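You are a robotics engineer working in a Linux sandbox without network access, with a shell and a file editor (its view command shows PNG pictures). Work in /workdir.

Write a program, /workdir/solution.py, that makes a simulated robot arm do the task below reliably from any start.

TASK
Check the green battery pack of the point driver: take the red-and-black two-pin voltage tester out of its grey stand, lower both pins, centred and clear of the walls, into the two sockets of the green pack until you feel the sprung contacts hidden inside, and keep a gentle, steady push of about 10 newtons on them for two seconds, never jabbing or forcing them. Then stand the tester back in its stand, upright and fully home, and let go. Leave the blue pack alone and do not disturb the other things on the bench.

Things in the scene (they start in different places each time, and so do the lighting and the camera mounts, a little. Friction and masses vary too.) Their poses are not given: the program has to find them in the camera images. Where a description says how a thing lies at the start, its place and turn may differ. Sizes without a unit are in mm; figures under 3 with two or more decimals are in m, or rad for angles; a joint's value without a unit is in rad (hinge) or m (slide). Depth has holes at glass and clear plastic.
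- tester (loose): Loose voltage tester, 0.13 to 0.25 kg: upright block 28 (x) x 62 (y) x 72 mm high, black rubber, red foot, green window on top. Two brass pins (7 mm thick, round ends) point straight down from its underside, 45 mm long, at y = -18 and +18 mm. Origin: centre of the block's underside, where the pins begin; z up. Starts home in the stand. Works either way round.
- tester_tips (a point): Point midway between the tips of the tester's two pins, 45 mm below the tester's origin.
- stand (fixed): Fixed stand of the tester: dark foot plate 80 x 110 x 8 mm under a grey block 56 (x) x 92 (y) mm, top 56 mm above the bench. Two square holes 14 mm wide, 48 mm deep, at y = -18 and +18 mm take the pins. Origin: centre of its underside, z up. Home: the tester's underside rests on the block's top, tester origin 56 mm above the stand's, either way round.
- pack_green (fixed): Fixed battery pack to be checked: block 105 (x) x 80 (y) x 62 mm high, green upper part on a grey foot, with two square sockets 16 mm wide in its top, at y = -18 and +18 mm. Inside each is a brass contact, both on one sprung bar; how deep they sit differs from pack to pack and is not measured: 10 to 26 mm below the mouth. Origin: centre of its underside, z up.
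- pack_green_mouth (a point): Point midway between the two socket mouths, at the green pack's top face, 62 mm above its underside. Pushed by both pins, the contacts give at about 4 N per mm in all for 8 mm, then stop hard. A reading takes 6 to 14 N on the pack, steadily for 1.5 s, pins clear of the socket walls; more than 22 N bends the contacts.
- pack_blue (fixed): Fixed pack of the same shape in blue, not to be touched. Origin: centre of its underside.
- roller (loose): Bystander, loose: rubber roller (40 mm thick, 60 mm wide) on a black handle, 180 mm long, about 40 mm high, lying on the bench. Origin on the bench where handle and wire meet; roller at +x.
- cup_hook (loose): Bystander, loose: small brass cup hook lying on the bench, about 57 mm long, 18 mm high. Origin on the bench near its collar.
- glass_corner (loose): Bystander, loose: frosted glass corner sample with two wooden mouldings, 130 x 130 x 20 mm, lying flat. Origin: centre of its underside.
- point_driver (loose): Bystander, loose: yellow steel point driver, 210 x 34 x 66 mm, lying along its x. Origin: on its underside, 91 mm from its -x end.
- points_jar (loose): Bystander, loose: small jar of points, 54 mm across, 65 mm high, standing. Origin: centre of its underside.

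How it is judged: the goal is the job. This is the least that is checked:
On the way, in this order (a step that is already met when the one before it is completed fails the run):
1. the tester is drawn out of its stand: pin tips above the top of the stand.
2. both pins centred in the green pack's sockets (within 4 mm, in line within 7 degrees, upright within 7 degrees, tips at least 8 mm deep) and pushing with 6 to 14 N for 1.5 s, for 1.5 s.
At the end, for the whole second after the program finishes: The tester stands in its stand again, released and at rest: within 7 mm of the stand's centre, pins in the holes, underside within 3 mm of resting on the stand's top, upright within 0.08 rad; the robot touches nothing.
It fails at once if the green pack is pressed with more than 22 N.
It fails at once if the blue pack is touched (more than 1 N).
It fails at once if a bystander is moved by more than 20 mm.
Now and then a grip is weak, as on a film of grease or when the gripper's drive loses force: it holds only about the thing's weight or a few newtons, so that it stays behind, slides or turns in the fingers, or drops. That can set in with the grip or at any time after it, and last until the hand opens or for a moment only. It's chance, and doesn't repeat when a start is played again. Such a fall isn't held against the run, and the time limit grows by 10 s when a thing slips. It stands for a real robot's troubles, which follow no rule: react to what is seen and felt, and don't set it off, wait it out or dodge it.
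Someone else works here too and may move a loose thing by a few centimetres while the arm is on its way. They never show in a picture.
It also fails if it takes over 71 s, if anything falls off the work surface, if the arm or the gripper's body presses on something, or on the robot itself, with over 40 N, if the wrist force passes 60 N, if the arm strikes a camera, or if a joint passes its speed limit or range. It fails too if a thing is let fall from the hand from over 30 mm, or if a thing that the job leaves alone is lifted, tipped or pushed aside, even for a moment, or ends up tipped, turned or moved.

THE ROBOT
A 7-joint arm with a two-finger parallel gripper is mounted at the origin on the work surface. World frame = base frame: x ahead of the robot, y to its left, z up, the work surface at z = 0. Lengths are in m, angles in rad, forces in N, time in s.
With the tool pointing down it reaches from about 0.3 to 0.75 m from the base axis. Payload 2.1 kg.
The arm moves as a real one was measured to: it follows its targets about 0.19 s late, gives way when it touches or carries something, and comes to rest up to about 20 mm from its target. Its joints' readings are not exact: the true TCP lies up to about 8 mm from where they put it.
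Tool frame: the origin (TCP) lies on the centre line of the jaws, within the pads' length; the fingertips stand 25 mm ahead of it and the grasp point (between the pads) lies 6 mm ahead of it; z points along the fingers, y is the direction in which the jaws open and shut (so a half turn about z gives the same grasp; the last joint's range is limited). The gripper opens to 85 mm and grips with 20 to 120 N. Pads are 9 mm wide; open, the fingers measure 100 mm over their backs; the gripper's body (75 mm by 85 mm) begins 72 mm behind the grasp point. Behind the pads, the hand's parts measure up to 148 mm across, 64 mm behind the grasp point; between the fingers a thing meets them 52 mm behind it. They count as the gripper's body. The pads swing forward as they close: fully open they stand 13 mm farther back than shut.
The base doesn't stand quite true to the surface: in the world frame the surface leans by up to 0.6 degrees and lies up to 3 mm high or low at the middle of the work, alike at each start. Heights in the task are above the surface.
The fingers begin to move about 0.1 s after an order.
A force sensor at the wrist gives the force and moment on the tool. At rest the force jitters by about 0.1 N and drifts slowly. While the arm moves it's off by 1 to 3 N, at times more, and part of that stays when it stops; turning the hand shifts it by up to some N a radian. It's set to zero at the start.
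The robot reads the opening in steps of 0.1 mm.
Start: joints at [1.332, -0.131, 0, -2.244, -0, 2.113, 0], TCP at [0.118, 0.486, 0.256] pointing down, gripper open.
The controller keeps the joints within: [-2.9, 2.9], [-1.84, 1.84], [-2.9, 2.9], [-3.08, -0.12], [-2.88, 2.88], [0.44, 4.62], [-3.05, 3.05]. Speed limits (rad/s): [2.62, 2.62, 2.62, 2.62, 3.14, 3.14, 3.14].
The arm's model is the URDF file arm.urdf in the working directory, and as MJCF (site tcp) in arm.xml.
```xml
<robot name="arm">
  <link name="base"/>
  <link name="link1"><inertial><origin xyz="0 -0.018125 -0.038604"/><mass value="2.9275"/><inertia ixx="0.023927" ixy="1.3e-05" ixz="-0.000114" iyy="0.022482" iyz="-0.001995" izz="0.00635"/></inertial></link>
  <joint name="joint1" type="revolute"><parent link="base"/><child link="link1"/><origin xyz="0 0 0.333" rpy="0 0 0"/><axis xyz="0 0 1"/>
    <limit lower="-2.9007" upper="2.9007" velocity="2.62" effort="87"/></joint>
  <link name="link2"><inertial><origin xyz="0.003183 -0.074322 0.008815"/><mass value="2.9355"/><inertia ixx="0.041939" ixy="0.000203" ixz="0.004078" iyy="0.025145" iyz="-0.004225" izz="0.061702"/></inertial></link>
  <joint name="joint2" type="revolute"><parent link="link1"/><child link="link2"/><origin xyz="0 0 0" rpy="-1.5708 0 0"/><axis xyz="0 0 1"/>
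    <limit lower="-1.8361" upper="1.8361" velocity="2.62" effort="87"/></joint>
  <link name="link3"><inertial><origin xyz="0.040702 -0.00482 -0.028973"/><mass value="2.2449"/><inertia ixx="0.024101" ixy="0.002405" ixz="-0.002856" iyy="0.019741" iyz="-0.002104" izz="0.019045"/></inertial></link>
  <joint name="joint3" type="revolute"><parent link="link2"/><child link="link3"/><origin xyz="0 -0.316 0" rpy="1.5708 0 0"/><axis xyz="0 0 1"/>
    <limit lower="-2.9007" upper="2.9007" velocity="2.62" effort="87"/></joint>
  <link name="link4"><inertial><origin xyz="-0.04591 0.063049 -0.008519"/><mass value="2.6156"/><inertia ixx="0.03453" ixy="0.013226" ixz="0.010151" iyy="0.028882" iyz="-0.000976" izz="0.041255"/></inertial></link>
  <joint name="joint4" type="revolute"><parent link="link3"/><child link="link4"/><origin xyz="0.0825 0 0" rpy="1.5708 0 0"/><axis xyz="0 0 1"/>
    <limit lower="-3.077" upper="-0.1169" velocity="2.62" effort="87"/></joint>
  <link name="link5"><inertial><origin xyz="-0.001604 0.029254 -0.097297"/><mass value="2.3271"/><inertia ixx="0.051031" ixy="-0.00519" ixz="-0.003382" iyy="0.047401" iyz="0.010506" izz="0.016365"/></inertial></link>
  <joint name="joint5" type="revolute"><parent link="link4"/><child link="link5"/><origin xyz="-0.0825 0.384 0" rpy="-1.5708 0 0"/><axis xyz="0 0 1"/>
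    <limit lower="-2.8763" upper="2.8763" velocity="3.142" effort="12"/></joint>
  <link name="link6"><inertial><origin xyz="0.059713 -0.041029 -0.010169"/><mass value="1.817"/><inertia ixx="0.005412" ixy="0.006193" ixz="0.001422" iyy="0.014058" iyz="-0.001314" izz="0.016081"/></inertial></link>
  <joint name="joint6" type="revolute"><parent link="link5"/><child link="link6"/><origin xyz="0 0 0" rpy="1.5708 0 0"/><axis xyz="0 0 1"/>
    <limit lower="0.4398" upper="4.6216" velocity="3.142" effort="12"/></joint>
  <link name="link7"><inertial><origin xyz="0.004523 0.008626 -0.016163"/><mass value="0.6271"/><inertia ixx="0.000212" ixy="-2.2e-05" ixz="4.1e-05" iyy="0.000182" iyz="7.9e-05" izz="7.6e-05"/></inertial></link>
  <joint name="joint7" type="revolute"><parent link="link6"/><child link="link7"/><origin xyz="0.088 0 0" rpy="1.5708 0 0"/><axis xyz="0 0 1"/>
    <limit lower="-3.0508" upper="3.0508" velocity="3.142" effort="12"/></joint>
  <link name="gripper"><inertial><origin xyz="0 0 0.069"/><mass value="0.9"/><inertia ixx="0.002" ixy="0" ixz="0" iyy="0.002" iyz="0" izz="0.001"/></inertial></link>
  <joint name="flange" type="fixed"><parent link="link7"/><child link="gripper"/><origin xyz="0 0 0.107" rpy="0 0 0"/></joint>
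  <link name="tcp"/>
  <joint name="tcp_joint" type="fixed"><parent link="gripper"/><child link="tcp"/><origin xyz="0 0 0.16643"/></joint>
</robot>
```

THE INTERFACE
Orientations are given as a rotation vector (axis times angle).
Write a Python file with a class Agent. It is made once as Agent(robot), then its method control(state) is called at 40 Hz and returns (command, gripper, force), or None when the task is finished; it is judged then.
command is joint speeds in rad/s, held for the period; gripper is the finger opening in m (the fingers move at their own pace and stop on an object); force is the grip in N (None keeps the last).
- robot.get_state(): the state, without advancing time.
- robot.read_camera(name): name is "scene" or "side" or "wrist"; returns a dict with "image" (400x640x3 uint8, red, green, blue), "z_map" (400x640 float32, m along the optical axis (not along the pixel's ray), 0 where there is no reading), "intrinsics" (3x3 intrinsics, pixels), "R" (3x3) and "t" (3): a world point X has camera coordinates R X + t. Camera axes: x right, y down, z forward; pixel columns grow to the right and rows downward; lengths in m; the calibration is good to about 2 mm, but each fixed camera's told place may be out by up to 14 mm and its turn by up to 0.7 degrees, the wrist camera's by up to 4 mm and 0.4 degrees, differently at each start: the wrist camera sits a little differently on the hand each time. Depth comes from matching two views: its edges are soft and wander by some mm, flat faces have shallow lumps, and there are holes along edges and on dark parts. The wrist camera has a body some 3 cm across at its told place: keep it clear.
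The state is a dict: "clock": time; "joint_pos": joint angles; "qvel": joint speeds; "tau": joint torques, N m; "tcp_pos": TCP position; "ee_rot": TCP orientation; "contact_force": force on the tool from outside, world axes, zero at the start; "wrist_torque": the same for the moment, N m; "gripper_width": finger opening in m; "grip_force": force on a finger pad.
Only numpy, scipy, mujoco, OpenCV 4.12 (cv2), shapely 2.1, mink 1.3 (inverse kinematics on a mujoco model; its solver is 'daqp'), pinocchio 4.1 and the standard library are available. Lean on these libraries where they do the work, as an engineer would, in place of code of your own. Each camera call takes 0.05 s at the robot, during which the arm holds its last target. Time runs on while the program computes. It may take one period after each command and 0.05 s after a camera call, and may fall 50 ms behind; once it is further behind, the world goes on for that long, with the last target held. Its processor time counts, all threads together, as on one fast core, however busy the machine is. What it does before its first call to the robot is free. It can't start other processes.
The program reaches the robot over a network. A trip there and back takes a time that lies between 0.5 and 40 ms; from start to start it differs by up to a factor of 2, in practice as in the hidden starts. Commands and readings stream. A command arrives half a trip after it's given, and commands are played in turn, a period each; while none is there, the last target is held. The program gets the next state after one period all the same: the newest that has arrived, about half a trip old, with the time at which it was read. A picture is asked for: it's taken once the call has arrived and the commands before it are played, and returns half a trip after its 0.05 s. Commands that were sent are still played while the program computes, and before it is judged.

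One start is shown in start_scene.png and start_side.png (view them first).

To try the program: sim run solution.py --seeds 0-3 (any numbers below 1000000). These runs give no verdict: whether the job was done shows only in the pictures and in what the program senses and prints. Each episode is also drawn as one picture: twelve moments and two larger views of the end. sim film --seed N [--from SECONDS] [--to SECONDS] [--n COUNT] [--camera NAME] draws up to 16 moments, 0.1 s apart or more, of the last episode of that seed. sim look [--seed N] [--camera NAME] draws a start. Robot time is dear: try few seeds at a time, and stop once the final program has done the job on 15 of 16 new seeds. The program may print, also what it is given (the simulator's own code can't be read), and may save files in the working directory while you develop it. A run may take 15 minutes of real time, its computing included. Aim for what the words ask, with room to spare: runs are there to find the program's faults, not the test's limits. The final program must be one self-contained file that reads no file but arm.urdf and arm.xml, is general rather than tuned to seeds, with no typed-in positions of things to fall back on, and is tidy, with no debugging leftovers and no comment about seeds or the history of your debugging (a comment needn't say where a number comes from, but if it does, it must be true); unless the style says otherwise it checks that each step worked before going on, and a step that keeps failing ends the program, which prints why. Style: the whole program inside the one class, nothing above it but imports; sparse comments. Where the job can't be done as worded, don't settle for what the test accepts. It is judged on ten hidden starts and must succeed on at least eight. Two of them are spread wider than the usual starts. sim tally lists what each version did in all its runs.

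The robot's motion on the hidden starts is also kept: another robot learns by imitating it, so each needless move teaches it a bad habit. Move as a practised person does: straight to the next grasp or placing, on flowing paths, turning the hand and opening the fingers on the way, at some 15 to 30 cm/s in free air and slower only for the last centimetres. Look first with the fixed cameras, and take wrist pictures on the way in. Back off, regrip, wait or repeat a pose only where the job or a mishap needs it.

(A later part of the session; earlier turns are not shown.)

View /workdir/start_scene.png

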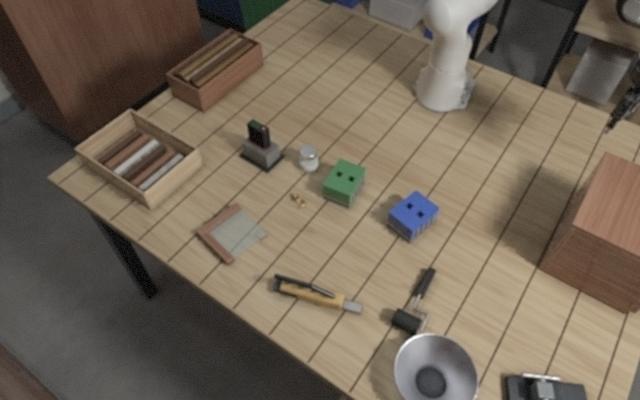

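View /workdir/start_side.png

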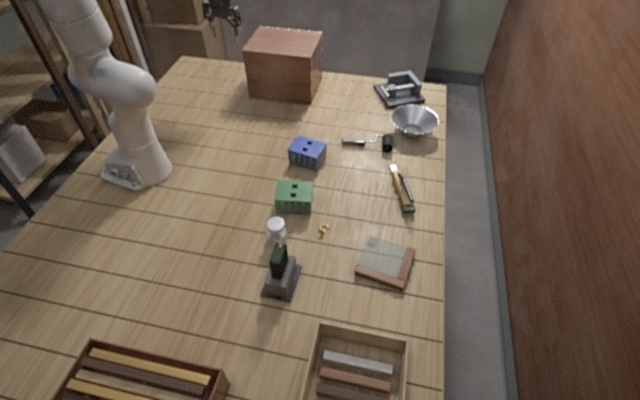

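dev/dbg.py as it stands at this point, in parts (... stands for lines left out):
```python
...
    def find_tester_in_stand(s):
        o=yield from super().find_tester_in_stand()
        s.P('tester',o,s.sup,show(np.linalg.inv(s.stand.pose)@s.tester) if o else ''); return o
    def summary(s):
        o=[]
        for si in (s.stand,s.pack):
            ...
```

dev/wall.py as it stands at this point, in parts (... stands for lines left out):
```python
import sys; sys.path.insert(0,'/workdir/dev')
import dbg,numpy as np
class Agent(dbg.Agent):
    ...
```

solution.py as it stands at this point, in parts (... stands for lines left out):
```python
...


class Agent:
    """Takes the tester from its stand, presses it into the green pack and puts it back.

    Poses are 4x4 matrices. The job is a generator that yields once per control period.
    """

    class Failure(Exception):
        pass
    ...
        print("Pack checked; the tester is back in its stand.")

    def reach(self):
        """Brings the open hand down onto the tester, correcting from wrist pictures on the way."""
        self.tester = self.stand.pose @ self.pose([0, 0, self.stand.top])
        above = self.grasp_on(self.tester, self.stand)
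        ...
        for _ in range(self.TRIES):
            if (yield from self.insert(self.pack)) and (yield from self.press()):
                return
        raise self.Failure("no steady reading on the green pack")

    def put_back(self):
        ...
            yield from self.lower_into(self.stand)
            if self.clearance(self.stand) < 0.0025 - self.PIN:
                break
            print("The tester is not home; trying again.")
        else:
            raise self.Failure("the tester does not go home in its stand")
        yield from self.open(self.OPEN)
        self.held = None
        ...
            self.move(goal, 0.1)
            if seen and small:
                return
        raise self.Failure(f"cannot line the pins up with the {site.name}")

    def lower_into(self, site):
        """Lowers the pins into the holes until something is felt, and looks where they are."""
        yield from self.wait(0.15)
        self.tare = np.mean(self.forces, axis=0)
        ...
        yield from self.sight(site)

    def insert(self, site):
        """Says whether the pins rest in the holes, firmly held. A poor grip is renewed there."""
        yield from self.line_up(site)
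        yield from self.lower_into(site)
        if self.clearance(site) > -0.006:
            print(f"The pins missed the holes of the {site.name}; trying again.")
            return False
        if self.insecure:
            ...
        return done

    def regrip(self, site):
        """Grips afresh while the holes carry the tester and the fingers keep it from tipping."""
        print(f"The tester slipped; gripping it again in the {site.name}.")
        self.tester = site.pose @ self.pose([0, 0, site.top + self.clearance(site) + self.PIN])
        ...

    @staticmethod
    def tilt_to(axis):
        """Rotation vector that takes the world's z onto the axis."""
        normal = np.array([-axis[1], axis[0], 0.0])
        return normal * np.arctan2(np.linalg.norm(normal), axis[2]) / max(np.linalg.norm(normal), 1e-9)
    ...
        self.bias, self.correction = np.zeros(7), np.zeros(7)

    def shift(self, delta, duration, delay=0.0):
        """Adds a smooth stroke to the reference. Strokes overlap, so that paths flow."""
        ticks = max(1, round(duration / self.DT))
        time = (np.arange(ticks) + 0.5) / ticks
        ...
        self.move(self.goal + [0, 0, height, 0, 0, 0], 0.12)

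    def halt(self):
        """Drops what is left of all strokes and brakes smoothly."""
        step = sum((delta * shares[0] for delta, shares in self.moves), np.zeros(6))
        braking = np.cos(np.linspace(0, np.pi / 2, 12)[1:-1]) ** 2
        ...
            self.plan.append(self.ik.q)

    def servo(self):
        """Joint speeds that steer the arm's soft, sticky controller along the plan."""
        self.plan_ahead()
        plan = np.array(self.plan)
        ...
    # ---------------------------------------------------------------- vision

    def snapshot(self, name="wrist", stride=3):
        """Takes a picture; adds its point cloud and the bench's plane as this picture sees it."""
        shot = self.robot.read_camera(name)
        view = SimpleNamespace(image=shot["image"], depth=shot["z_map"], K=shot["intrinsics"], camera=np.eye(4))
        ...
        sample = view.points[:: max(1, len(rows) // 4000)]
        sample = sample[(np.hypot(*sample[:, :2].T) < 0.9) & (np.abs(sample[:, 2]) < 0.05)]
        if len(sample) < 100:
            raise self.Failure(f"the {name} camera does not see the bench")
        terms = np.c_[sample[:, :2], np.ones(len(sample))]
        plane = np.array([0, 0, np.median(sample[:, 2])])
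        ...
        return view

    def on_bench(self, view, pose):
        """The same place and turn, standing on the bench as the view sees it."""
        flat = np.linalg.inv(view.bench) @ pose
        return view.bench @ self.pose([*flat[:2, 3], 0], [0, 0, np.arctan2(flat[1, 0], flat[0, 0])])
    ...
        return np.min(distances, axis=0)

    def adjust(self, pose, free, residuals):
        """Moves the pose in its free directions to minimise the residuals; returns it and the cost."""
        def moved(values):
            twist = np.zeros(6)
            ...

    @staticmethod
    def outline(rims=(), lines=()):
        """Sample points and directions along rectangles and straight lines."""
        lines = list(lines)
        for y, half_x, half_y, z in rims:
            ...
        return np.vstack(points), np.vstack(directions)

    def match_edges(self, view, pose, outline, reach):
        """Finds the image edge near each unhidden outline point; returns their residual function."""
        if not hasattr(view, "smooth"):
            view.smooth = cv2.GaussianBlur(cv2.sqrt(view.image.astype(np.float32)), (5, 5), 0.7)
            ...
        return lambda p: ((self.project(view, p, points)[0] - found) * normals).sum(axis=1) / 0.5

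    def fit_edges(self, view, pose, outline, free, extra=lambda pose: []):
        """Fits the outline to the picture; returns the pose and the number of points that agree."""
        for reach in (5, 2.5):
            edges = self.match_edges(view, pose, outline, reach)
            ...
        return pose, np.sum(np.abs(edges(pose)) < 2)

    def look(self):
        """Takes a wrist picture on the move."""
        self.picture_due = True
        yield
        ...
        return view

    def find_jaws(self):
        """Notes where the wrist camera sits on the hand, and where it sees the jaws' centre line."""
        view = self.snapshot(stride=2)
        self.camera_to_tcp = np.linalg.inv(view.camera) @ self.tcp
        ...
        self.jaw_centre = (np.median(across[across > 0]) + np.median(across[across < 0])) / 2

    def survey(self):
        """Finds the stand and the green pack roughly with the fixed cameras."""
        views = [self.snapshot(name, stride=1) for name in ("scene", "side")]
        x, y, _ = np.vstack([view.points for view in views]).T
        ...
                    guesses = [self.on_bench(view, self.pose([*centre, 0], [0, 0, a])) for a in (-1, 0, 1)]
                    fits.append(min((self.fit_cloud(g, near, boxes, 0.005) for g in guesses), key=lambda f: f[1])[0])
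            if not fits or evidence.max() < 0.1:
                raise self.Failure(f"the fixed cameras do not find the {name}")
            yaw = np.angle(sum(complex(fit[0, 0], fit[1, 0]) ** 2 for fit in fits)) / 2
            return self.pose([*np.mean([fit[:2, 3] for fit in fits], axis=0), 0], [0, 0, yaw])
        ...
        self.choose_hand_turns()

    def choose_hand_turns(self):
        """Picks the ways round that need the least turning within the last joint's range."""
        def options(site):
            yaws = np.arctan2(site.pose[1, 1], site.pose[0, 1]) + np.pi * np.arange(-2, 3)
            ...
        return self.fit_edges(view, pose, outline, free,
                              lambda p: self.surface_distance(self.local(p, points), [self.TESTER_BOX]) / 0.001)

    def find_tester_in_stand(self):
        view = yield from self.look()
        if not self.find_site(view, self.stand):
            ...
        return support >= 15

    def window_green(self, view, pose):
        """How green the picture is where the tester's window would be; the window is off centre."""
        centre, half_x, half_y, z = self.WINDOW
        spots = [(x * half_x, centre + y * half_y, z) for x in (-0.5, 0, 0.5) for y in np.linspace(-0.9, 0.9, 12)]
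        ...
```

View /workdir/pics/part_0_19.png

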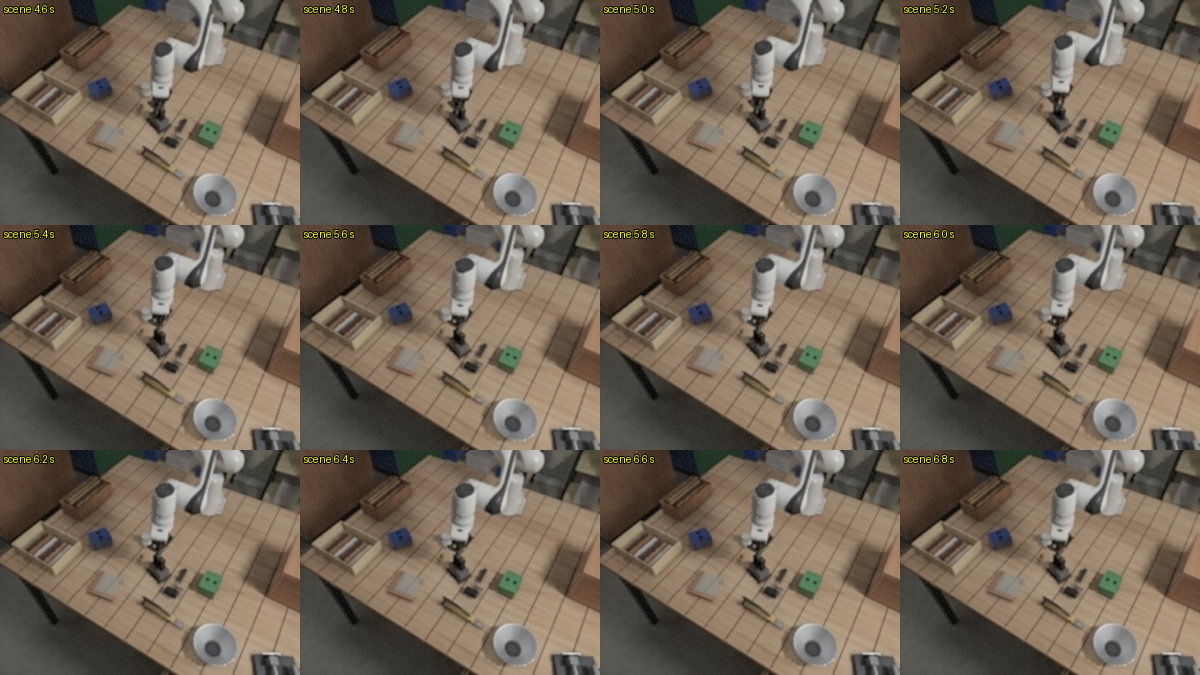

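```bash
cd /workdir; cp solution.py dev/v2_solution.py; cat > solution.py <<'E'
from collections import deque
from itertools import product
from types import SimpleNamespace

import cv2
import mink
import mujoco
import numpy as np
from scipy.optimize import least_squares
from scipy.spatial import cKDTree
from scipy.spatial.transform import Rotation


class Agent:
    """Takes the tester from its stand, presses it into the green pack and puts it back.

    The job is a generator that yields once per control period. Poses are 4x4 matrices.
    Hand coordinates are (x, y, z, yaw, tilt about x, tilt about y). A site is the stand or the pack.
    """

    class Failure(Exception):
        pass

    class Dropped(Exception):
        pass

    DT = 0.025
    TRIES = 5
    SPEED = 0.30
    OPEN, WIDE_OPEN = 0.060, 0.085
    GRIP, SQUEEZE = 60.0, 120.0
    PUSH, HOLD_TIME = 10.0, 2.2
    PIN, GRASP_HEIGHT = 0.045, 0.050
    CARRY_HEIGHT, HOVER, LOOK_HEIGHT = 0.100, 0.013, 0.24
    FLAT, BETWEEN_PADS, FULL = [0, 1, 5], [0, 2, 4], [0, 1, 2, 3, 4, 5]
    HALF_TURN = np.diag([-1.0, -1, 1, 1])

    # Boxes are (centre y, half x, half y, bottom, top); rims are (centre y, half x, half y, z).
    BLOCK = (0, 0.0137, 0.0306, 0.0, 0.0722)
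    TESTER = [BLOCK] + [(y, 0.003, 0.003, -0.045, 0.0) for y in (-0.018, 0.018)]
    WINDOW = (-0.0070, 0.0102, 0.0175, 0.0725)
    STAND = [(0, 0.028, 0.046, -0.1, 0.056), (0, 0.014, 0.031, 0.0, 0.128)]
    STAND_RIMS = [(0, 0.028, 0.046, 0.056), (0, 0.040, 0.055, 0.006)] + [
        (y, 0.007, 0.007, 0.056) for y in (-0.018, 0.018)]
    PACK = [(0, 0.0525, 0.040, -0.1, 0.062)]
    PACK_RIMS = [(0, 0.0525, 0.040, 0.062)] + [(y, 0.008, 0.008, 0.062) for y in (-0.018, 0.018)]

    # The arm's own impedance, friction, uncompensated loads and delay, which the servo cancels.
    JOINT_K = np.diag([40.0, 30, 50, 25, 35, 25, 10])
    JOINT_D = np.diag([5.5, 7.3, 4.3, 6.2, 2.0, 2.5, 1.4])
    FLANGE_K = np.diag([400.0] * 3 + [15.0] * 3)
    FLANGE_D = np.diag([38.0] * 3 + [1.9] * 3)
    FRICTION = np.array([0.67, 0.81, 0.68, 0.68, 0.54, 0.63, 0.35])
    HAND_LOAD, TESTER_LOAD, DELAY = 4.2, 1.9, 0.10
    TOP_SPEED = 0.7 * np.array([2.62] * 4 + [3.14] * 3)

    def __init__(self, robot):
        self.robot = robot
        self.model = mujoco.MjModel.from_xml_path("arm.xml")
        self.model.opt.gravity[:] = 0
        self.dynamics = mujoco.MjData(self.model)
        self.ik = mink.Configuration(self.model)
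        self.ik_limits = [mink.ConfigurationLimit(self.model, min_distance_from_limits=0.06)]
        self.tcp_task = mink.FrameTask("tcp", "site", 1.0, 1.0)
        self.elbow_task = mink.PostureTask(self.model, [0, 0, 0.03, 0, 0, 0, 0], gain=0.02)
        self.elbow_task.set_target(np.zeros(7))
        self.stand = SimpleNamespace(name="stand", top=0.056, shallowest=self.PIN, deepest=self.PIN,
                                     boxes=self.STAND, outline=self.outline(self.STAND_RIMS))
        self.pack = SimpleNamespace(name="green pack", top=0.062, shallowest=0.010, deepest=0.030,
                                    boxes=self.PACK, outline=self.outline(self.PACK_RIMS))
        self.strokes = []
        self.forces = deque(maxlen=6)
        self.tare = np.zeros(3)
        self.opening, self.push = self.OPEN, 0.0
        self.held = self.gripped = None  # the tester's pose in the hand: now, and when it was gripped
        self.insecure = self.checked = self.picture_due = False
        self.script = self.job()

    def control(self, state):
        self.observe(state)
        holding = self.gripped is not None
        self.insecure |= holding and state["grip_force"] < 0.8 * self.GRIP
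        try:
            if holding and state["gripper_width"] < 0.018:
                self.script.throw(self.Dropped())
            else:
                next(self.script)
        except StopIteration:
            return None
        except self.Failure as reason:
            print("Stopped:", reason)
            return None
        return self.servo(), self.opening, self.SQUEEZE if self.insecure else self.GRIP

    def observe(self, state):
        self.state = state
        self.tcp = self.pose(state["tcp_pos"], state["ee_rot"])
        self.forces.append(state["contact_force"])

    # ---- The job

    def job(self):
        self.start_servo()
        self.find_jaws()
        self.survey()
        self.observe(self.robot.get_state())
        yield
        for attempt in range(self.TRIES):
            try:
                if attempt:
                    yield from self.recover()
                if not self.checked:
                    yield from self.reach()
                    yield from self.close()
                    yield from self.draw_out(self.stand)
                    yield from self.carry_to(self.pack)
                    yield from self.check_pack()
                    yield from self.draw_out(self.pack)
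                    yield from self.carry_to(self.stand)
                    yield from self.put_back()
                print("The pack is checked and the tester is back in its stand.")
                return
            except self.Dropped:
                print("The tester is out of the fingers; fetching it.")
                self.halt()
                self.let_go(self.OPEN)
                self.held, self.push = None, 0.0
        raise self.Failure("the tester keeps getting lost")

    def reach(self):
        """Brings the open hand down onto the tester, correcting from wrist pictures on the way."""
        self.opening = self.OPEN
        above = self.top_grasp(self.stand.pose @ self.pose([0, 0, self.stand.top]), self.stand)
        above[2] = self.goal[2]
        self.swing_clear_of_base(self.move(above, self.SPEED))
        yield from self.until(lambda: self.distance_to_go() < 0.07 and self.time_to_go() < 0.6)
        yield from self.confirm_home()
        self.move(self.top_grasp(self.tester, self.stand), 0.16)
        yield from self.until(lambda: self.distance_to_go() < 0.085)
        self.find_tester_in_stand((yield from self.look()))
        self.move(self.top_grasp(self.tester, self.stand), 0.05)

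    def draw_out(self, site):
        """Lifts the pins out of the holes, unless the grip turns out poor on the way."""
        for _ in range(self.TRIES):
            start = self.clearance(site)
            self.lift(self.CARRY_HEIGHT - site.top - start)
            yield from self.until(lambda: self.insecure or self.clearance(site) > start + 0.016)
            if not self.insecure:
                self.find_tester_in_hand((yield from self.look()))
            yield from self.until(lambda: self.insecure or self.clearance(site) > 0.002)
            if not self.insecure:
                return
            self.halt()
            yield from self.until(lambda: not self.strokes)
            yield from self.sight(site)
            yield from self.insert(site)
        raise self.Failure(f"the tester keeps slipping in the {site.name}")

    def carry_to(self, site):
        self.move(self.over(site, self.CARRY_HEIGHT - site.top), self.SPEED)
        while self.time_to_go() > 1.1:
            yield from self.wait(0.6)
            self.find_tester_in_hand((yield from self.look()))
            if self.insecure:
                self.move(self.over(site, self.CARRY_HEIGHT - site.top), self.SPEED)
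        yield from self.until(lambda: self.time_to_go() < 0.35)
        yield from self.sight(site)

    def check_pack(self):
        for _ in range(self.TRIES):
            if (yield from self.insert(self.pack)):
                yield from self.press()
            if self.checked:
                return
        raise self.Failure("no steady reading on the green pack")

    def put_back(self):
        for _ in range(self.TRIES):
            yield from self.line_up(self.stand)
            yield from self.lower_into(self.stand)
            if self.clearance(self.stand) < 0.0025 - self.PIN:
                break
            print("The tester is not home; trying again.")
        else:
            raise self.Failure("the tester does not go home in its stand")
        yield from self.open(min(self.state["gripper_width"] + 0.034, self.WIDE_OPEN))
        self.held = None
        self.move(self.backed_off(self.goal, 0.06), 0.15)
        yield from self.until(lambda: not self.strokes)
        yield from self.confirm_home()

    def confirm_home(self):
        for _ in range(self.TRIES):
            if self.find_tester_in_stand((yield from self.look())):
                return
            yield from self.wait(0.15)
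        raise self.Dropped()

    def insert(self, site):
        """Says whether the pins rest in the holes, firmly held. A poor grip is renewed there."""
        yield from self.line_up(site)
        yield from self.lower_into(site)
        if not self.inside(site):
            print(f"The pins missed the holes of the {site.name}; trying again.")
            return False
        if self.insecure:
            yield from self.regrip(site)
            return False
        return True

    def line_up(self, site):
        """Centres the pins just above the holes, or just off the contacts if they are in the sockets."""
        if self.inside(site) and site is self.stand:
            return
        height = self.clearance(site) + 0.003 if self.inside(site) else self.HOVER
        self.move(self.over(site, height), 0.1)
        for _ in range(self.TRIES):
            yield from self.until(lambda: self.time_to_go() < 0.2)
            seen = yield from self.sight(site)
            goal = self.over(site, height)
            settled = np.linalg.norm((goal - self.goal)[:3]) < 0.005
            self.move(goal, 0.1)
            if seen and settled:
                return
        raise self.Failure(f"cannot line the pins up with the {site.name}")

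    def lower_into(self, site):
        """Lowers the pins into the holes until something is felt, and looks where they are."""
        if self.inside(site):
            yield from self.until(lambda: not self.strokes)
        yield from self.wait(0.15)
        self.tare = np.mean(self.forces, axis=0)
        deadline = self.state["clock"] + 6
        while self.state["clock"] < deadline:
            height = self.clearance(site)
            in_air = height > 0.003
            if self.load() > (7 if in_air else 3) or height < -site.deepest - 0.004:
                break
            if in_air or abs(self.load()) < 1.5:
                self.tare += (0.15 if in_air else 0.03) * (self.state["contact_force"] - self.tare)
            speed = min(0.03 + 4 * max(0, -height), 0.013 + 2.5 * max(0, height + site.shallowest - 0.005))
            if height > 0:
                speed *= np.clip((0.002 + 0.25 * height - self.offset(site)) / 0.001, 0.1, 1)
            self.shift([0, 0, -speed * self.DT, 0, 0, 0], 0.25)
            yield
        yield from self.sight(site)

    def press(self):
        """Pushes on the contacts; the pack is checked if the push was steady, long enough and centred."""
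        touch = self.clearance(self.pack)
        steady_since = began = self.state["clock"]
        self.push = 2.0
        while self.state["clock"] < steady_since + self.HOLD_TIME:
            error = self.PUSH - self.load()
            self.push = np.clip(self.push + 2.5 * error * self.DT, 0.1, 18)
            if abs(error) > 1.5:
                steady_since = self.state["clock"]
            if touch - self.clearance(self.pack) > 0.0045 or steady_since > began + 4:
                self.push = 0.0
                break
            yield
        yield from self.sight(self.pack)
        self.checked = self.push > 0 and self.offset(self.pack) < 0.003
        while self.push > 0:
            self.push = max(0, self.push - 30 * self.DT)
            yield
        if self.insecure:
            yield from self.regrip(self.pack)

    def regrip(self, site):
        """Grips afresh while the holes carry the tester and the fingers keep it from tipping."""
        print(f"The grip is poor; renewing it in the {site.name}.")
        upright = site.pose @ self.pose([0, 0, site.top + self.clearance(site) + self.PIN])
        y_axis = (self.tcp @ self.held)[:3, 1]
        self.tester = upright if upright[:3, 1] @ y_axis > 0 else upright @ self.HALF_TURN
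        yield from self.open(0.038)
        self.move(self.top_grasp(self.tester, site), 0.06)
        yield from self.close()
        yield from self.sight(site)

    def close(self):
        yield from self.until(lambda: self.time_to_go() < 0.2)
        yield from self.until(lambda: self.distance_to_go() < 0.006, timeout=1.0)
        self.opening = 0.0
        yield from self.wait(0.15)
        yield from self.until(lambda: self.state["grip_force"] > 0.9 * self.GRIP, timeout=0.5)
        self.held = np.linalg.inv(self.tcp) @ self.tester
        self.held[1, 3] = self.jaw_centre
        self.gripped, self.sightings = self.held, 0

    def let_go(self, width):
        self.opening, self.gripped, self.insecure = width, None, False

    def open(self, width):
        free = self.state["gripper_width"] + 0.009
        self.let_go(width)
        yield from self.until(lambda: self.state["gripper_width"] > free, timeout=1.0)

    # ---- Fetching a dropped tester

    def recover(self):
        """Gets a lost tester back into its stand, and leaves the open hand above it."""
        lost_at = self.tcp[:2, 3]
        self.rise_to_look()
        yield from self.until(lambda: not self.strokes)
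        if self.find_tester_in_stand((yield from self.look())):
            return
        spot = self.find_change(lost_at)
        yaw = self.goal[3]
        self.move(np.r_[spot + 0.05 * np.array([np.cos(yaw), np.sin(yaw)]), self.LOOK_HEIGHT, yaw, 0, 0], self.SPEED)
        yield from self.until(lambda: not self.strokes)
        obstacles = self.find_loose_tester((yield from self.look(stride=2)), spot)
        grasp, self.opening, place_yaw = self.plan_pick_up(obstacles)
        self.move(self.backed_off(grasp, 0.08), 0.2)
        yield from self.until(lambda: self.time_to_go() < 0.2)
        self.move(grasp, 0.08)
        yield from self.until(lambda: not self.strokes)
        yield from self.close()
        self.lift(max(0.07, 0.19 - self.goal[2]))
        yield from self.until(lambda: self.time_to_go() < 0.4)
        self.find_tester_in_hand((yield from self.look()))
        self.stand.yaw = place_yaw
        yield from self.carry_to(self.stand)
        yield from self.put_back()
        self.rise_to_look()
        yield from self.until(lambda: self.time_to_go() < 0.4)
        self.choose_hand_turns()

    def rise_to_look(self):
        self.move(np.r_[self.goal[:2], self.LOOK_HEIGHT, self.goal[3], 0, 0], 0.2)

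    def plan_pick_up(self, obstacles):
        """Picks a grasp, slanted if need be, with which the tester can be both lifted and stood in its stand."""
        options = []
        for across, slant, back in product(range(4), np.radians(range(-60, 61, 15)), (0, 0.006, 0.012)):
            turned = self.pose([0, 0, 0.044], [0, 0, np.pi / 2 * across]) @ self.pose([0, 0, 0], [0, np.pi + slant, 0])
            in_hand = np.linalg.inv(turned @ self.pose([0, -self.jaw_centre, -0.006 - back]))
            hand = self.tester @ np.linalg.inv(in_hand)
            width = self.OPEN if across % 2 else self.WIDE_OPEN
            if hand[2, 2] < -0.48 and abs(hand[2, 1]) < 0.6:
                room = min(self.room(hand @ self.pose([0, 0, -d]), width, obstacles) for d in (0, 0.03, 0.06))
                cost = slant**2 + np.arccos(-hand[2, 2]) ** 2 + 20 * back - 30 * min(room, 0.01)
                if room > 0:
                    options.append((cost, self.hand_coords(hand, np.arctan2(hand[1, 3], hand[0, 3])), in_hand, width))
        bearing = np.arctan2(self.stand.pose[1, 3], self.stand.pose[0, 3])
        for _, grasp, in_hand, width in sorted(options, key=lambda option: option[0]):
            seat = self.stand.pose @ self.pose([0, 0, self.stand.top])
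            places = [self.hand_coords(way @ np.linalg.inv(in_hand), bearing) for way in (seat, seat @ self.HALF_TURN)]
            for place in sorted(places, key=lambda coords: abs(coords[3] - grasp[3])):
                lifted = np.r_[grasp[:2], max(0.19, grasp[2] + 0.07), grasp[3:]]
                path = [self.goal, self.backed_off(grasp, 0.08), grasp, lifted, place + [0, 0, 0.09, 0, 0, 0], place]
                if self.room(self.hand_pose(place), width, obstacles) > 0 and self.reachable(path):
                    return grasp, width, place[3]
        raise self.Failure("the tester lies where it cannot be picked up safely")

    def room(self, hand, width, obstacles):
        """Least gap between the hand, as a set of balls, and the bench or the things on it."""
        finger = [(width / 2 + 0.003, 0.012, 0.006), (width / 2 + 0.003, -0.005, 0.009),
                  (width / 2 + 0.008, -0.028, 0.014), (width / 2 + 0.014, -0.058, 0.020)]
        balls = [(0, side * y, z, radius) for y, z, radius in finger for side in (-1, 1)]
        balls += [(0, 0, -0.105, 0.046), (0, 0, -0.16, 0.05), (0, 0, -0.23, 0.06), (*self.camera_mount[:3, 3], 0.025)]
        centres, radii = self.local(np.linalg.inv(hand), np.array(balls)[:, :3]), np.array(balls)[:, 3]
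        gaps = np.minimum(obstacles.query(centres, distance_upper_bound=0.08)[0], self.local(self.bench, centres)[:, 2])
        return np.min(gaps - radii)

    def reachable(self, path):
        arm = mink.Configuration(self.model, self.ik.q)
        for start, end in zip(path, path[1:]):
            for coords in np.linspace(start, end, 10):
                self.solve_ik(arm, coords, steps=3)
                missed = np.linalg.norm(self.tcp_task.compute_error(arm)) > 0.002
                cramped = np.hypot(*arm.data.body("link6").xpos[:2]) < 0.24
                if missed or cramped or arm.q[3] > -0.75:
                    return False
        return True

    # ---- Geometry

    @staticmethod
    def pose(position, rotvec=(0, 0, 0)):
        pose = np.eye(4)
        pose[:3, :3] = cv2.Rodrigues(np.array(rotvec, float))[0]
        pose[:3, 3] = position
        return pose

    @staticmethod
    def local(pose, points):
        return (points - pose[:3, 3]) @ pose[:3, :3]

    @staticmethod
    def tilt_to(axis):
        """Rotation vector that takes the world's z onto the axis."""
        normal = np.array([-axis[1], axis[0], 0.0])
        return normal * np.arctan2(np.linalg.norm(normal), axis[2]) / max(np.linalg.norm(normal), 1e-9)

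    def hand_pose(self, coords):
        tilted = self.pose(coords[:3], [*coords[4:], 0])
        return tilted @ self.pose([0, 0, 0], [0, 0, coords[3]]) @ np.diag([1, -1, -1, 1])

    def hand_coords(self, pose, near_yaw):
        tilt = self.tilt_to(-pose[:3, 2])
        x_axis = self.pose([0, 0, 0], tilt)[:3, :3].T @ pose[:3, 0]
        turn = np.arctan2(x_axis[1], x_axis[0]) - near_yaw
        return np.array([*pose[:3, 3], near_yaw + (turn + np.pi) % (2 * np.pi) - np.pi, *tilt[:2]])

    def backed_off(self, coords, distance):
        return coords - np.r_[distance * self.hand_pose(coords)[:3, 2], 0, 0, 0]

    def either_way(self, tester, in_hand, near_yaw):
        """Hand coordinates that go with this pose of the tester, whichever way round is nearer."""
        ways = (tester, tester @ self.HALF_TURN)
        options = [self.hand_coords(way @ np.linalg.inv(in_hand), near_yaw) for way in ways]
        return min(options, key=lambda coords: abs(coords[3] - near_yaw))

    def top_grasp(self, tester, site):
        in_hand = self.pose([0, self.jaw_centre, self.GRASP_HEIGHT], np.array([1, 1, 0]) * np.pi / np.sqrt(2))
        return self.either_way(tester, in_hand, site.yaw)

    def over(self, site, clearance):
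        """Hand coordinates that hold the pin tips centred at this height above the site's top."""
        return self.either_way(site.pose @ self.pose([0, 0, site.top + clearance + self.PIN]), self.held, site.yaw)

    def choose_hand_turns(self):
        """Picks the ways round that need the least turning within the last joint's range."""
        def options(site):
            yaws = np.arctan2(site.pose[1, 1], site.pose[0, 1]) + np.pi * np.arange(-2, 3)
            return yaws[np.abs(yaws - np.arctan2(site.pose[1, 3], site.pose[0, 3])) < 2.7]

        pairs = product(options(self.stand), options(self.pack))
        self.stand.yaw, self.pack.yaw = min(pairs, key=lambda p: abs(p[0] - self.goal[3]) + 2 * abs(p[1] - p[0]))

    def tips(self, site):
        return self.local(site.pose, (self.tcp @ self.held @ [0, 0, -self.PIN, 1])[:3]) - [0, 0, site.top]

    def clearance(self, site):
        return self.tips(site)[2]

    def offset(self, site):
        return np.linalg.norm(self.tips(site)[:2])

    def inside(self, site):
        return self.clearance(site) < -0.006 and self.offset(site) < 0.008

    def load(self):
        return (self.forces[-1][2] + self.forces[-2][2]) / 2 - self.tare[2]

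    # ---- Motion

    def start_servo(self):
        self.target = np.array(self.state["joint_pos"])
        self.ik.update(self.target)
        self.plan = deque([self.target.copy()] * 10, maxlen=10)
        self.plan_clock = self.state["clock"]
        self.ref = self.hand_coords(self.tcp, self.target[0] - self.target[6])
        self.goal = self.ref.copy()
        self.bias, self.correction = np.zeros(7), np.zeros(7)

    def shift(self, delta, duration, delay=0.0):
        """Adds a smooth stroke to the reference. Strokes overlap, so that paths flow."""
        ticks = round(duration / self.DT)
        time = (np.arange(ticks) + 0.5) / ticks
        ramp = min(0.5, 0.55 / duration)
        speed = np.sin(np.pi / 2 * np.minimum(1, np.minimum(time, 1 - time) / ramp)) ** 2
        shares = np.r_[np.zeros(round(delay / self.DT)), speed / speed.sum()]
        self.strokes.append((np.array(delta), deque(shares)))
        self.goal = self.goal + delta

    def move(self, goal, speed):
        self.plan_ahead()
        delta = goal - self.goal
        distance = np.linalg.norm(delta[:3])
        swing = np.arctan2(goal[1], goal[0]) - np.arctan2(self.goal[1], self.goal[0])
        turn = max(abs(delta[3]), abs(delta[3] - swing), 2 * np.linalg.norm(delta[4:]))
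        cruise = max(distance / speed, turn / 1.3)
        duration = max(cruise + min(cruise, 0.55), np.sqrt(10 * distance), 0.45)
        self.shift(delta, duration)
        return duration

    def lift(self, height):
        self.move(self.goal + [0, 0, height, 0, 0, 0], 0.12)

    def swing_clear_of_base(self, duration):
        middle = (self.ref + self.goal)[:2] / 2
        radius = np.linalg.norm(middle)
        bulge = np.r_[middle / radius * max(0, 0.38 - radius), 0, 0, 0, 0]
        self.shift(bulge, duration / 2)
        self.shift(-bulge, duration / 2, delay=duration / 2)

    def halt(self):
        """Drops what is left of all strokes and brakes smoothly."""
        step = sum((delta * shares[0] for delta, shares in self.strokes), np.zeros(6))
        braking = np.cos(np.linspace(0, np.pi / 2, 14)[1:-1]) ** 2
        self.strokes = [(step, deque(braking))]
        self.goal = self.ref + step * braking.sum()

    def time_to_go(self):
        return self.DT * max((len(shares) for _, shares in self.strokes), default=0)

    def distance_to_go(self):
        return np.linalg.norm(self.goal[:3] - self.tcp[:3, 3])

    def wait(self, duration):
        for _ in range(round(duration / self.DT)):
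            yield

    def until(self, condition, timeout=8.0):
        deadline = self.state["clock"] + timeout
        while not condition() and self.state["clock"] < deadline:
            yield

    def solve_ik(self, arm, coords, steps=2):
        self.tcp_task.set_target(mink.SE3.from_matrix(self.hand_pose(coords)))
        for _ in range(steps):
            step = mink.solve_ik(arm, [self.tcp_task, self.elbow_task], 1.0, "daqp", 1e-5, limits=self.ik_limits)
            arm.integrate_inplace(step, 1.0)

    def plan_ahead(self, periods=0):
        """Brings the joint plan up to the clock and so many periods beyond."""
        while self.plan_clock < self.state["clock"] + self.DT * (periods - 0.5):
            self.plan_clock += self.DT
            if self.strokes:
                self.ref = self.ref + sum(delta * shares.popleft() for delta, shares in self.strokes)
                self.strokes = [stroke for stroke in self.strokes if stroke[1]]
                self.solve_ik(self.ik, self.ref)
            self.plan.append(self.ik.q)

    def servo(self):
        """Joint speeds that steer the arm's soft, sticky controller along the plan."""
        self.plan_ahead(2 if self.picture_due else 1)  # the target stands still during a picture
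        plan = np.array(self.plan)
        speed = (plan[-1] - plan[-3]) / (2 * self.DT)
        acceleration = (plan[-1] - 2 * plan[-2] + plan[-3]) / self.DT**2
        times = self.plan_clock + self.DT * np.arange(1 - len(plan), 1)
        moments = self.state["clock"] - self.DELAY + self.DT * np.array([-1, 0, 1])
        before, expected, after = np.array([np.interp(moments, times, joint) for joint in plan.T]).T
        error = np.clip(expected - self.state["joint_pos"], -0.02, 0.02)
        speed_error = (after - before) / (2 * self.DT) - self.state["qvel"]

        data, jac = self.dynamics, np.zeros((6, 7))
        data.qpos, data.qvel, data.qacc = plan[-2], speed, acceleration
        mujoco.mj_inverse(self.model, data)
        mujoco.mj_jacBody(self.model, data, jac[:3], jac[3:], self.model.body("gripper").id)
        stiffness = self.JOINT_K + jac.T @ self.FLANGE_K @ jac
        damping = self.JOINT_D + jac.T @ self.FLANGE_D @ jac
        if self.push > 0:  # while pressing, the force sets the height
            error -= np.linalg.pinv(jac)[:, 2] * (jac[2] @ error)

        slow = np.exp(-((np.abs(speed).max() / 0.18) ** 2))
        self.bias += 2.5 * slow * self.DT * stiffness @ np.clip(error, -0.004, 0.004) - 0.05 * (1 - slow) * self.bias
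        self.bias = np.clip(self.bias, -2.2 * self.FRICTION, 2.2 * self.FRICTION)
        friction = self.FRICTION * np.tanh((speed + 0.03 * acceleration) / 0.011 + error / 0.0025)
        weight = self.HAND_LOAD + self.TESTER_LOAD * (self.held is not None)
        static = np.linalg.solve(stiffness, friction + self.bias + jac[2] * (weight - self.push))
        self.correction += 0.45 * (static + 0.55 * error + 0.05 * speed_error - self.correction)
        wanted = plan[-2] + self.correction + np.linalg.solve(stiffness, damping @ speed + data.qfrc_inverse)
        wanted = np.clip(wanted, self.model.jnt_range[:, 0] + 0.03, self.model.jnt_range[:, 1] - 0.03)
        command = np.clip((wanted - self.target) / self.DT, -self.TOP_SPEED, self.TOP_SPEED)
        self.target += command * self.DT
        return command

    # ---- Pictures and model fitting

    def snapshot(self, name, stride):
        """Takes a picture; adds its point cloud and the bench's plane as this picture sees it."""
        shot = self.robot.read_camera(name)
        view = SimpleNamespace(image=shot["image"], depth=shot["z_map"], K=shot["intrinsics"], camera=np.eye(4))
        view.camera[:3, :3], view.camera[:3, 3] = shot["R"].T, -shot["R"].T @ shot["t"]
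        view.smooth = cv2.GaussianBlur(cv2.sqrt(view.image.astype(np.float32)), (5, 5), 0.7)
        view.nearest = cv2.erode(np.where(view.depth > 0, view.depth, np.float32(9)), np.ones((7, 7)))
        view.pixels = rows, cols = tuple(stride * index for index in np.nonzero(view.depth[::stride, ::stride]))
        rays = np.c_[cols, rows, np.ones(len(rows))] @ np.linalg.inv(view.K).T
        view.points = (rays * view.depth[rows, cols, None] - shot["t"]) @ shot["R"]
        sample = view.points[:: 1 + len(rows) // 4000]
        sample = sample[(np.hypot(*sample[:, :2].T) < 0.9) & (np.abs(sample[:, 2]) < 0.05)]
        if len(sample) < 100:
            raise self.Failure(f"the {name} camera does not see the bench")
        terms = np.c_[sample[:, :2], np.ones(len(sample))]
        plane = np.array([0, 0, np.median(sample[:, 2])])
        for band in (0.015, 0.008, 0.005, 0.003):
            flat = np.abs(terms @ plane - sample[:, 2]) < band
            plane = np.linalg.lstsq(terms[flat], sample[flat, 2], rcond=None)[0]
        view.bench = self.pose([0, 0, plane[2]], self.tilt_to([-plane[0], -plane[1], 1]))
        view.heights = self.local(view.bench, view.points)[:, 2]
        return view

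    def look(self, stride=3):
        """Takes a wrist picture on the move."""
        self.picture_due = True
        try:
            yield
        finally:
            self.picture_due = False
        view = self.snapshot("wrist", stride)
        self.observe(self.robot.get_state())
        return view

    def on_bench(self, view, pose):
        """The same place and turn, standing on the bench as the view sees it."""
        flat = np.linalg.inv(view.bench) @ pose
        return view.bench @ self.pose([*flat[:2, 3], 0], [0, 0, np.arctan2(flat[1, 0], flat[0, 0])])

    def project(self, view, pose, points):
        seen = self.local(np.linalg.inv(pose) @ view.camera, points)
        return (seen @ view.K.T)[:, :2] / seen[:, 2:], seen[:, 2]

    def surface_distance(self, pose, points, boxes):
        points, distances = self.local(pose, points), []
        for y, half_x, half_y, bottom, top in boxes:
            gap = np.abs(points - [0, y, (top + bottom) / 2]) - [half_x, half_y, (top - bottom) / 2]
            distances.append(np.linalg.norm(np.maximum(gap, 0), axis=1) + np.minimum(gap.max(axis=1), 0))
        return np.min(distances, axis=0)

    def adjust(self, pose, free, residuals):
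        """Moves the pose in its free directions to minimise the residuals; returns it and the cost."""
        def moved(values):
            twist = np.zeros(6)
            twist[free] = values - origin
            return pose @ self.pose(twist[:3] * 0.001, twist[3:] * 0.02)

        origin = np.full(len(free), 10.0)  # also sets the size of the solver's first step
        fit = least_squares(lambda values: residuals(moved(values)), origin, loss="cauchy", max_nfev=12, ftol=1e-3)
        return moved(fit.x), fit.cost

    def fit_cloud(self, pose, points, boxes, free, noise):
        points = points[:: 1 + len(points) // 300]
        return self.adjust(pose, free, lambda p: self.surface_distance(p, points, boxes) / noise)

    @staticmethod
    def outline(rims, lines=()):
        """Sample points and directions along rectangles and straight lines."""
        lines = list(lines)
        for y, half_x, half_y, z in rims:
            corners = [(a * half_x, y + b * half_y, z) for a, b in ((1, 1), (-1, 1), (-1, -1), (1, -1))]
            lines += zip(corners, corners[1:] + corners[:1])
        points, directions = [], []
        for start, end in np.array(lines):
            length = np.linalg.norm(end - start)
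            count = max(6, round(length / 0.003))
            points.append(start + np.linspace(0.002, length - 0.002, count)[:, None] * (end - start) / length)
            directions.append(np.tile((end - start) / length, (count, 1)))
        return np.vstack(points), np.vstack(directions)

    def match_edges(self, view, pose, outline, reach):
        """Finds the image edge near each unhidden outline point; returns their residual function."""
        points, directions = outline
        pixels, depths = self.project(view, pose, points)
        along = self.project(view, pose, points + 0.001 * directions)[0] - pixels
        normals = along[:, ::-1] * [1, -1] / np.linalg.norm(along, axis=1, keepdims=True)
        framed = np.clip(pixels, 6, np.array(view.depth.shape[::-1]) - 7)
        cols, rows = np.rint(framed).astype(int).T
        visible = (framed == pixels).all(axis=1) & (view.nearest[rows, cols] > depths - 0.02)
        steps = np.arange(-reach - 0.5, reach + 0.6, 0.25)
        probes = (pixels[:, None] + steps[:, None] * normals[:, None]).astype(np.float32)
        profiles = cv2.remap(view.smooth, probes, None, cv2.INTER_CUBIC)
        contrast = np.linalg.norm(profiles[:, 4:] - profiles[:, :-4], axis=2)
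        peaks = (contrast[:, 1:-1] >= contrast[:, :-2]) & (contrast[:, 1:-1] >= contrast[:, 2:])
        steps = steps[3:-3]
        score = peaks * contrast[:, 1:-1] * np.exp(-((steps / reach) ** 2))
        good = visible & (score.max(axis=1) > 0.25)
        found = (pixels + steps[score.argmax(axis=1), None] * normals)[good]
        points, normals = points[good], normals[good]
        return lambda p: ((self.project(view, p, points)[0] - found) * normals).sum(axis=1) / 0.5

    def fit_edges(self, view, pose, outline, free, extra=lambda pose: []):
        """Fits the outline to the picture; returns the pose and the number of points that agree."""
        for reach in (5, 2.5):
            edges = self.match_edges(view, pose, outline, reach)
            if len(edges(pose)) < 10:
                return pose, 0
            pose = self.adjust(pose, free, lambda p: np.r_[edges(p), extra(p)])[0]
        return pose, np.sum(np.abs(edges(pose)) < 2)

    # ---- Finding things

    def find_jaws(self):
        """Notes where the wrist camera sits on the hand, and where it sees the jaws' centre line."""
        view = self.snapshot("wrist", stride=2)
        self.camera_mount = np.linalg.inv(self.tcp) @ view.camera
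        points = self.local(self.tcp, view.points)
        across = points[(np.abs(points - [0, 0, -0.008]) < [0.025, 0.08, 0.022]).all(axis=1), 1]
        self.jaw_centre = (np.median(across[across > 0]) + np.median(across[across < 0])) / 2

    @staticmethod
    def raised_things(view):
        """Marks the points of things on the bench within reach, and sorts them by colour."""
        red, green, blue = view.image[view.pixels].T.astype(float)
        x, y, _ = view.points.T
        raised = (view.heights > 0.015) & (view.heights < 0.14) & (x > 0.2) & (np.hypot(x, y) < 0.85)
        grey = raised & (np.abs(red - blue) < 0.2 * green + 4)
        return SimpleNamespace(all=raised, grey=grey, dark=grey & (green < 90),
                               green=raised & (green > 1.1 * red) & (green > 1.05 * blue))

    @staticmethod
    def densest(name, *clouds):
        """The place on the bench where all of the clouds have the most points."""
        grid, score = np.arange(-0.9, 0.9, 0.005), 1.0
        for points in clouds:
            score = score * cv2.GaussianBlur(np.histogram2d(*points[:, :2].T, (grid, grid))[0], (0, 0), 5)
        if score.max() ** (1 / len(clouds)) < 0.1:
            raise Agent.Failure(f"the fixed cameras do not find the {name}")
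        return grid[list(np.unravel_index(score.argmax(), score.shape))]

    def survey(self):
        """Finds the stand and the green pack roughly with the fixed cameras."""
        self.first_views = {name: self.snapshot(name, stride=1) for name in ("scene", "side")}
        seen = [(view, self.raised_things(view)) for view in self.first_views.values()]
        tester = np.vstack([view.points[things.dark & (view.heights > 0.085)] for view, things in seen])
        block = np.vstack([view.points[things.grey & (view.heights < 0.065)] for view, things in seen])
        lid = np.vstack([view.points[things.green & (np.abs(view.heights - 0.058) < 0.015)] for view, things in seen])
        for site, clouds in ((self.stand, [tester, block]), (self.pack, [lid])):
            centre, fits = self.densest(site.name, *clouds), []
            for view, things in seen:
                near = view.points[things.all & (np.linalg.norm(view.points[:, :2] - centre, axis=1) < 0.075)]
                if len(near) > 100:
                    guesses = [self.on_bench(view, self.pose([*centre, 0], [0, 0, yaw])) for yaw in (-1, 0, 1)]
                    tries = [self.fit_cloud(guess, near, site.boxes, self.FLAT, 0.005) for guess in guesses]
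                    fits.append(min(tries, key=lambda fit: fit[1])[0])
            if not fits:
                raise self.Failure(f"the fixed cameras see too little of the {site.name}")
            yaw = np.angle(sum(complex(fit[0, 0], fit[1, 0]) ** 2 for fit in fits)) / 2
            site.pose = self.pose([*np.mean([fit[:2, 3] for fit in fits], axis=0), 0], [0, 0, yaw])
        self.choose_hand_turns()

    def find_site(self, view, site):
        """Refines the site's pose from a wrist picture; says whether it was seen."""
        pose = self.on_bench(view, site.pose)
        around = np.abs(self.local(pose, view.points)[:, :2]) < np.array(site.boxes[0][1:3]) + 0.025
        points = view.points[around.all(axis=1) & (view.heights > 0.02) & (view.heights < site.top + 0.005)]
        if len(points) < 60:
            return False
        pose = self.fit_cloud(pose, points, site.boxes, self.FLAT, 0.004)[0]
        pose, support = self.fit_edges(view, pose, site.outline, self.FLAT)
        if support >= 40:
            site.pose = pose
        return support >= 40

    def fit_tester(self, view, pose, points, free):
        """Fits the tester, seen end on, by its window, the edges of its near face and the depth."""
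        half_x, half_y = self.BLOCK[1:3]
        near = half_y * np.sign(self.local(pose, view.camera[:3, 3])[1])
        foot = [((-0.012, near, 0), (0.012, near, 0))]
        flanks = [((x, 0.9 * near, 0.008), (x, 0.9 * near, 0.034)) for x in (-half_x, half_x)]
        return self.fit_edges(view, pose, self.outline([self.WINDOW], foot + flanks), free,
                              lambda p: self.surface_distance(p, points, [self.BLOCK]) / 0.001)[0]

    def window_green(self, view, pose):
        """How green the picture is where the tester's window would be; the window is off centre."""
        centre, half_x, half_y, z = self.WINDOW
        spots = [(x * half_x, centre + y * half_y, z) for x in (-0.5, 0, 0.5) for y in np.linspace(-0.9, 0.9, 12)]
        pixels = self.project(view, pose, np.array(spots))[0].astype(np.float32)
        red, green, _ = cv2.remap(view.image, pixels[None], None, cv2.INTER_LINEAR).mean(axis=(0, 1))
        return (green - red) / (green + red + 1)

    def find_tester_in_stand(self, view):
        """Says whether the tester is seen standing home, and if so notes its pose."""
        if not self.find_site(view, self.stand):
            return False
        home = self.stand.pose @ self.pose([0, 0, self.stand.top])
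        around = np.abs(self.local(home, view.points) - [0, 0, 0.045]) < [0.010, 0.04, 0.035]
        points = view.points[around.all(axis=1)]
        if len(points) < 15:
            return False
        home = max(home, home @ self.HALF_TURN, key=lambda way: self.window_green(view, way))
        pose = self.fit_tester(view, home, points, self.FLAT)
        if np.median(np.abs(self.surface_distance(pose, points, [self.BLOCK]))) > 0.003:
            return False
        self.tester = pose
        return True

    def find_tester_in_hand(self, view):
        """Updates the tester's pose in the hand, and notes whether it has slipped there."""
        hand = view.camera @ np.linalg.inv(self.camera_mount)
        room = [0.1, self.state["gripper_width"] / 2 - 0.004, 0.075]
        between = np.abs(self.local(hand, view.points) - [0, self.jaw_centre, 0.04]) < room
        points = view.points[between.all(axis=1) & (view.heights > 0.068)]
        points = points[self.surface_distance(hand @ self.held, points, self.TESTER) < 0.025]
        if len(points) < 15:
            return
        points = points[:: 1 + len(points) // 400]
        moved_hand = self.adjust(hand, self.BETWEEN_PADS,
                                 lambda p: self.surface_distance(p @ self.held, points, self.TESTER) / 0.003)[0]
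        pose = moved_hand @ self.held
        if abs(self.held[1, 0]) > 0.9:
            pose = self.fit_tester(view, pose, points, self.FULL)
        else:
            pose = self.fit_cloud(pose, points, self.TESTER, self.FULL, 0.001)[0]
        tip = [0, 0, -self.PIN, 1]
        change = np.linalg.inv(hand @ self.held) @ pose
        unmoved = np.linalg.norm((change @ tip - tip)[1:]) < 0.0015
        self.sightings = min(self.sightings + 1, 4) if unmoved else 1
        turn = Rotation.from_matrix(change[:3, :3]).as_rotvec()
        self.held = self.held @ self.pose(change[:3, 3] / self.sightings, turn / self.sightings)
        slip = (self.held - self.gripped) @ tip
        self.insecure |= abs(slip[2]) > 0.003 or abs(slip[0]) > 0.006

    def sight(self, site):
        view = yield from self.look()
        self.find_tester_in_hand(view)
        return self.find_site(view, site)

    def find_change(self, near):
        """Where the fixed cameras see something dark that was not there at the start."""
        clouds = []
        for name, first in self.first_views.items():
            view = self.snapshot(name, stride=1)
            new = view.depth[view.pixels] < first.nearest[view.pixels] - 0.005
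            close = np.linalg.norm(view.points[:, :2] - near, axis=1) < 0.35
            clouds.append(view.points[self.raised_things(view).dark & new & close])
        self.observe(self.robot.get_state())
        return self.densest("dropped tester", np.vstack(clouds))

    def find_loose_tester(self, view, spot):
        """Finds the tester in any pose near the spot; returns everything else as obstacles."""
        self.bench, loose = view.bench, (view.heights > 0.006) & (view.heights < 0.18)
        others = view.points[loose]
        for site in (self.stand, self.pack):
            self.find_site(view, site)
            loose &= self.surface_distance(site.pose, view.points, site.boxes[:1]) > 0.005
        dark = view.points[loose & self.raised_things(view).dark]
        dark = dark[np.linalg.norm(dark[:, :2] - spot, axis=1) < 0.06]
        if len(dark) < 50:
            raise self.Dropped()
        centre = np.median(dark, axis=0)
        points = view.points[loose & (np.linalg.norm(view.points - centre, axis=1) < 0.09)]
        guesses = [self.pose(centre - [0, 0, depth], [0, 0, yaw]) @ self.pose([0, 0, 0], lying) @ self.pose([0, 0, -0.036])
                   for lying, depth in (([0, 0, 0], 0.03), ([0, np.pi / 2, 0], 0.012), ([np.pi / 2, 0, 0], 0.026))
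                   for yaw in np.arange(8) * np.pi / 4]
        pose = min((self.fit_cloud(g, points, self.TESTER, self.FULL, 0.003) for g in guesses), key=lambda f: f[1])[0]
        pose = self.fit_cloud(pose, points, self.TESTER, self.FULL, 0.0015)[0]
        if np.median(np.abs(self.surface_distance(pose, dark, self.TESTER))) > 0.003:
            raise self.Dropped()
        self.tester = max(pose, pose @ self.HALF_TURN, key=lambda way: self.window_green(view, way))
        tall = [v.points[(v.heights > 0.145) & (v.heights < 0.22) & (v.points[:, 0] > 0.15)] for v in self.first_views.values()]
        return cKDTree(np.vstack([others[self.surface_distance(pose, others, self.TESTER) > 0.008], *tall]))
E
python - <<'E'
s=open('/workdir/dev/dbg.py').read()
a=s.index("    def find_tester_in_stand"); b=s.index("    def summary")
s=s[:a]+'''    def find_tester_in_stand(s,v):
        o=super().find_tester_in_stand(v)
        s.P('tester',o,s.sup,show(np.linalg.inv(s.stand.pose)@s.tester) if o else ''); return o
    def find_change(s,n):
        o=super().find_change(n); s.P('change',o*1e3); return o
    def find_loose_tester(s,v,n):
        o=super().find_loose_tester(v,n); s.P('loose',show(s.tester),s.tester[:3,2]); return o
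    def plan_pick_up(s,ob):
        t=time.process_time(); o=super().plan_pick_up(ob); s.P('plan',o[0][:3]*1e3,np.degrees(o[0][3:]),o[1],np.degrees(o[2]),time.process_time()-t); return o
'''+s[b:]
open('/workdir/dev/dbg.py','w').write(s)
E
cat > dev/drop.py <<'E'
import sys; sys.path.insert(0,'/workdir/dev')
import dbg,numpy as np
class Agent(dbg.Agent):
    t0=None; done=False
    def control(s,st):
        o=super().control(st)
        if o is None or s.done: return o
        if s.t0 is None and 'carry_to' in s.stack() and s.offset(s.stand)>.4*np.linalg.norm((s.stand.pose-s.pack.pose)[:2,3]): s.t0=st['clock']
        if s.t0 is not None:
            if st['clock']<s.t0+.25: return o[0],.04,o[2]
            s.done=True
        return o
E
sim run dev/drop.py --seeds 13,16,23 | tee dev/out.txt
```

```text
seed 13: ran (34.07 s, 0.51 s of it while the program computed)
  peaks (forces smoothed over 0.04 s; joint_speed as a share of its limit): {'wrist_N': 8.55, 'joint_speed': 0.46}
  printed:
    The tester is out of the fingers; fetching it.
    The pack is checked and the tester is back in its stand.
    /workdir/data/run_217375_10565.pkl
    stand maxoff [2.  1.7] depth -46.3 green pack maxoff [1.3 1.2] depth -28.4 Fmax 10.2 grip min 0 stand [563.  274.5 -12.8] pack [477.2 138.6 -23.3]
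    32.67 tester True [158, 34] [ 0.2  0.1 56.   0.   0.   0.9]
seed 16: ran (41.38 s, 0.47 s of it while the program computed)
  peaks (forces smoothed over 0.04 s; joint_speed as a share of its limit): {'wrist_N': 8.78, 'joint_speed': 0.72}
  printed:
    The tester is out of the fingers; fetching it.
    The pack is checked and the tester is back in its stand.
    /workdir/data/run_217386_10566.pkl
    stand maxoff [1.1 3.4] depth -46.4 green pack maxoff [1.6 0.7] depth -27.2 Fmax 10.2 grip min 0 stand [507.  386.5  -8.3] pack [604.  -64.7  15.8]
    39.98 tester True [164, 42] [ 0.6  0.2 56.   0.   0.  -0.2]
seed 23: ran (10.72 s, 0.36 s of it while the program computed)
  peaks (forces smoothed over 0.04 s; joint_speed as a share of its limit): {'wrist_N': 5.66, 'joint_speed': 0.34}
  printed:
    The tester is out of the fingers; fetching it.
    Stopped: the tester lies where it cannot be picked up safely
    /workdir/data/run_217317_10564.pkl
    stand maxoff [1.7 1.4] depth -45.0 Fmax 0.0 grip min 0 stand [ 542.5 -389.   -20.5] pack [528.1  -3.7 -13.4]
    9.15 loose [ 502.7 -123.3   19.9   37.8  -88.8 -136.5] [0.2 1.  0. ]
seed 13 drawn, picture: /workdir/pics/film_33_13.png
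seed 16 drawn, picture: /workdir/pics/film_33_16.png
seed 23 drawn, picture: /workdir/pics/film_33_23.png
3 run
```

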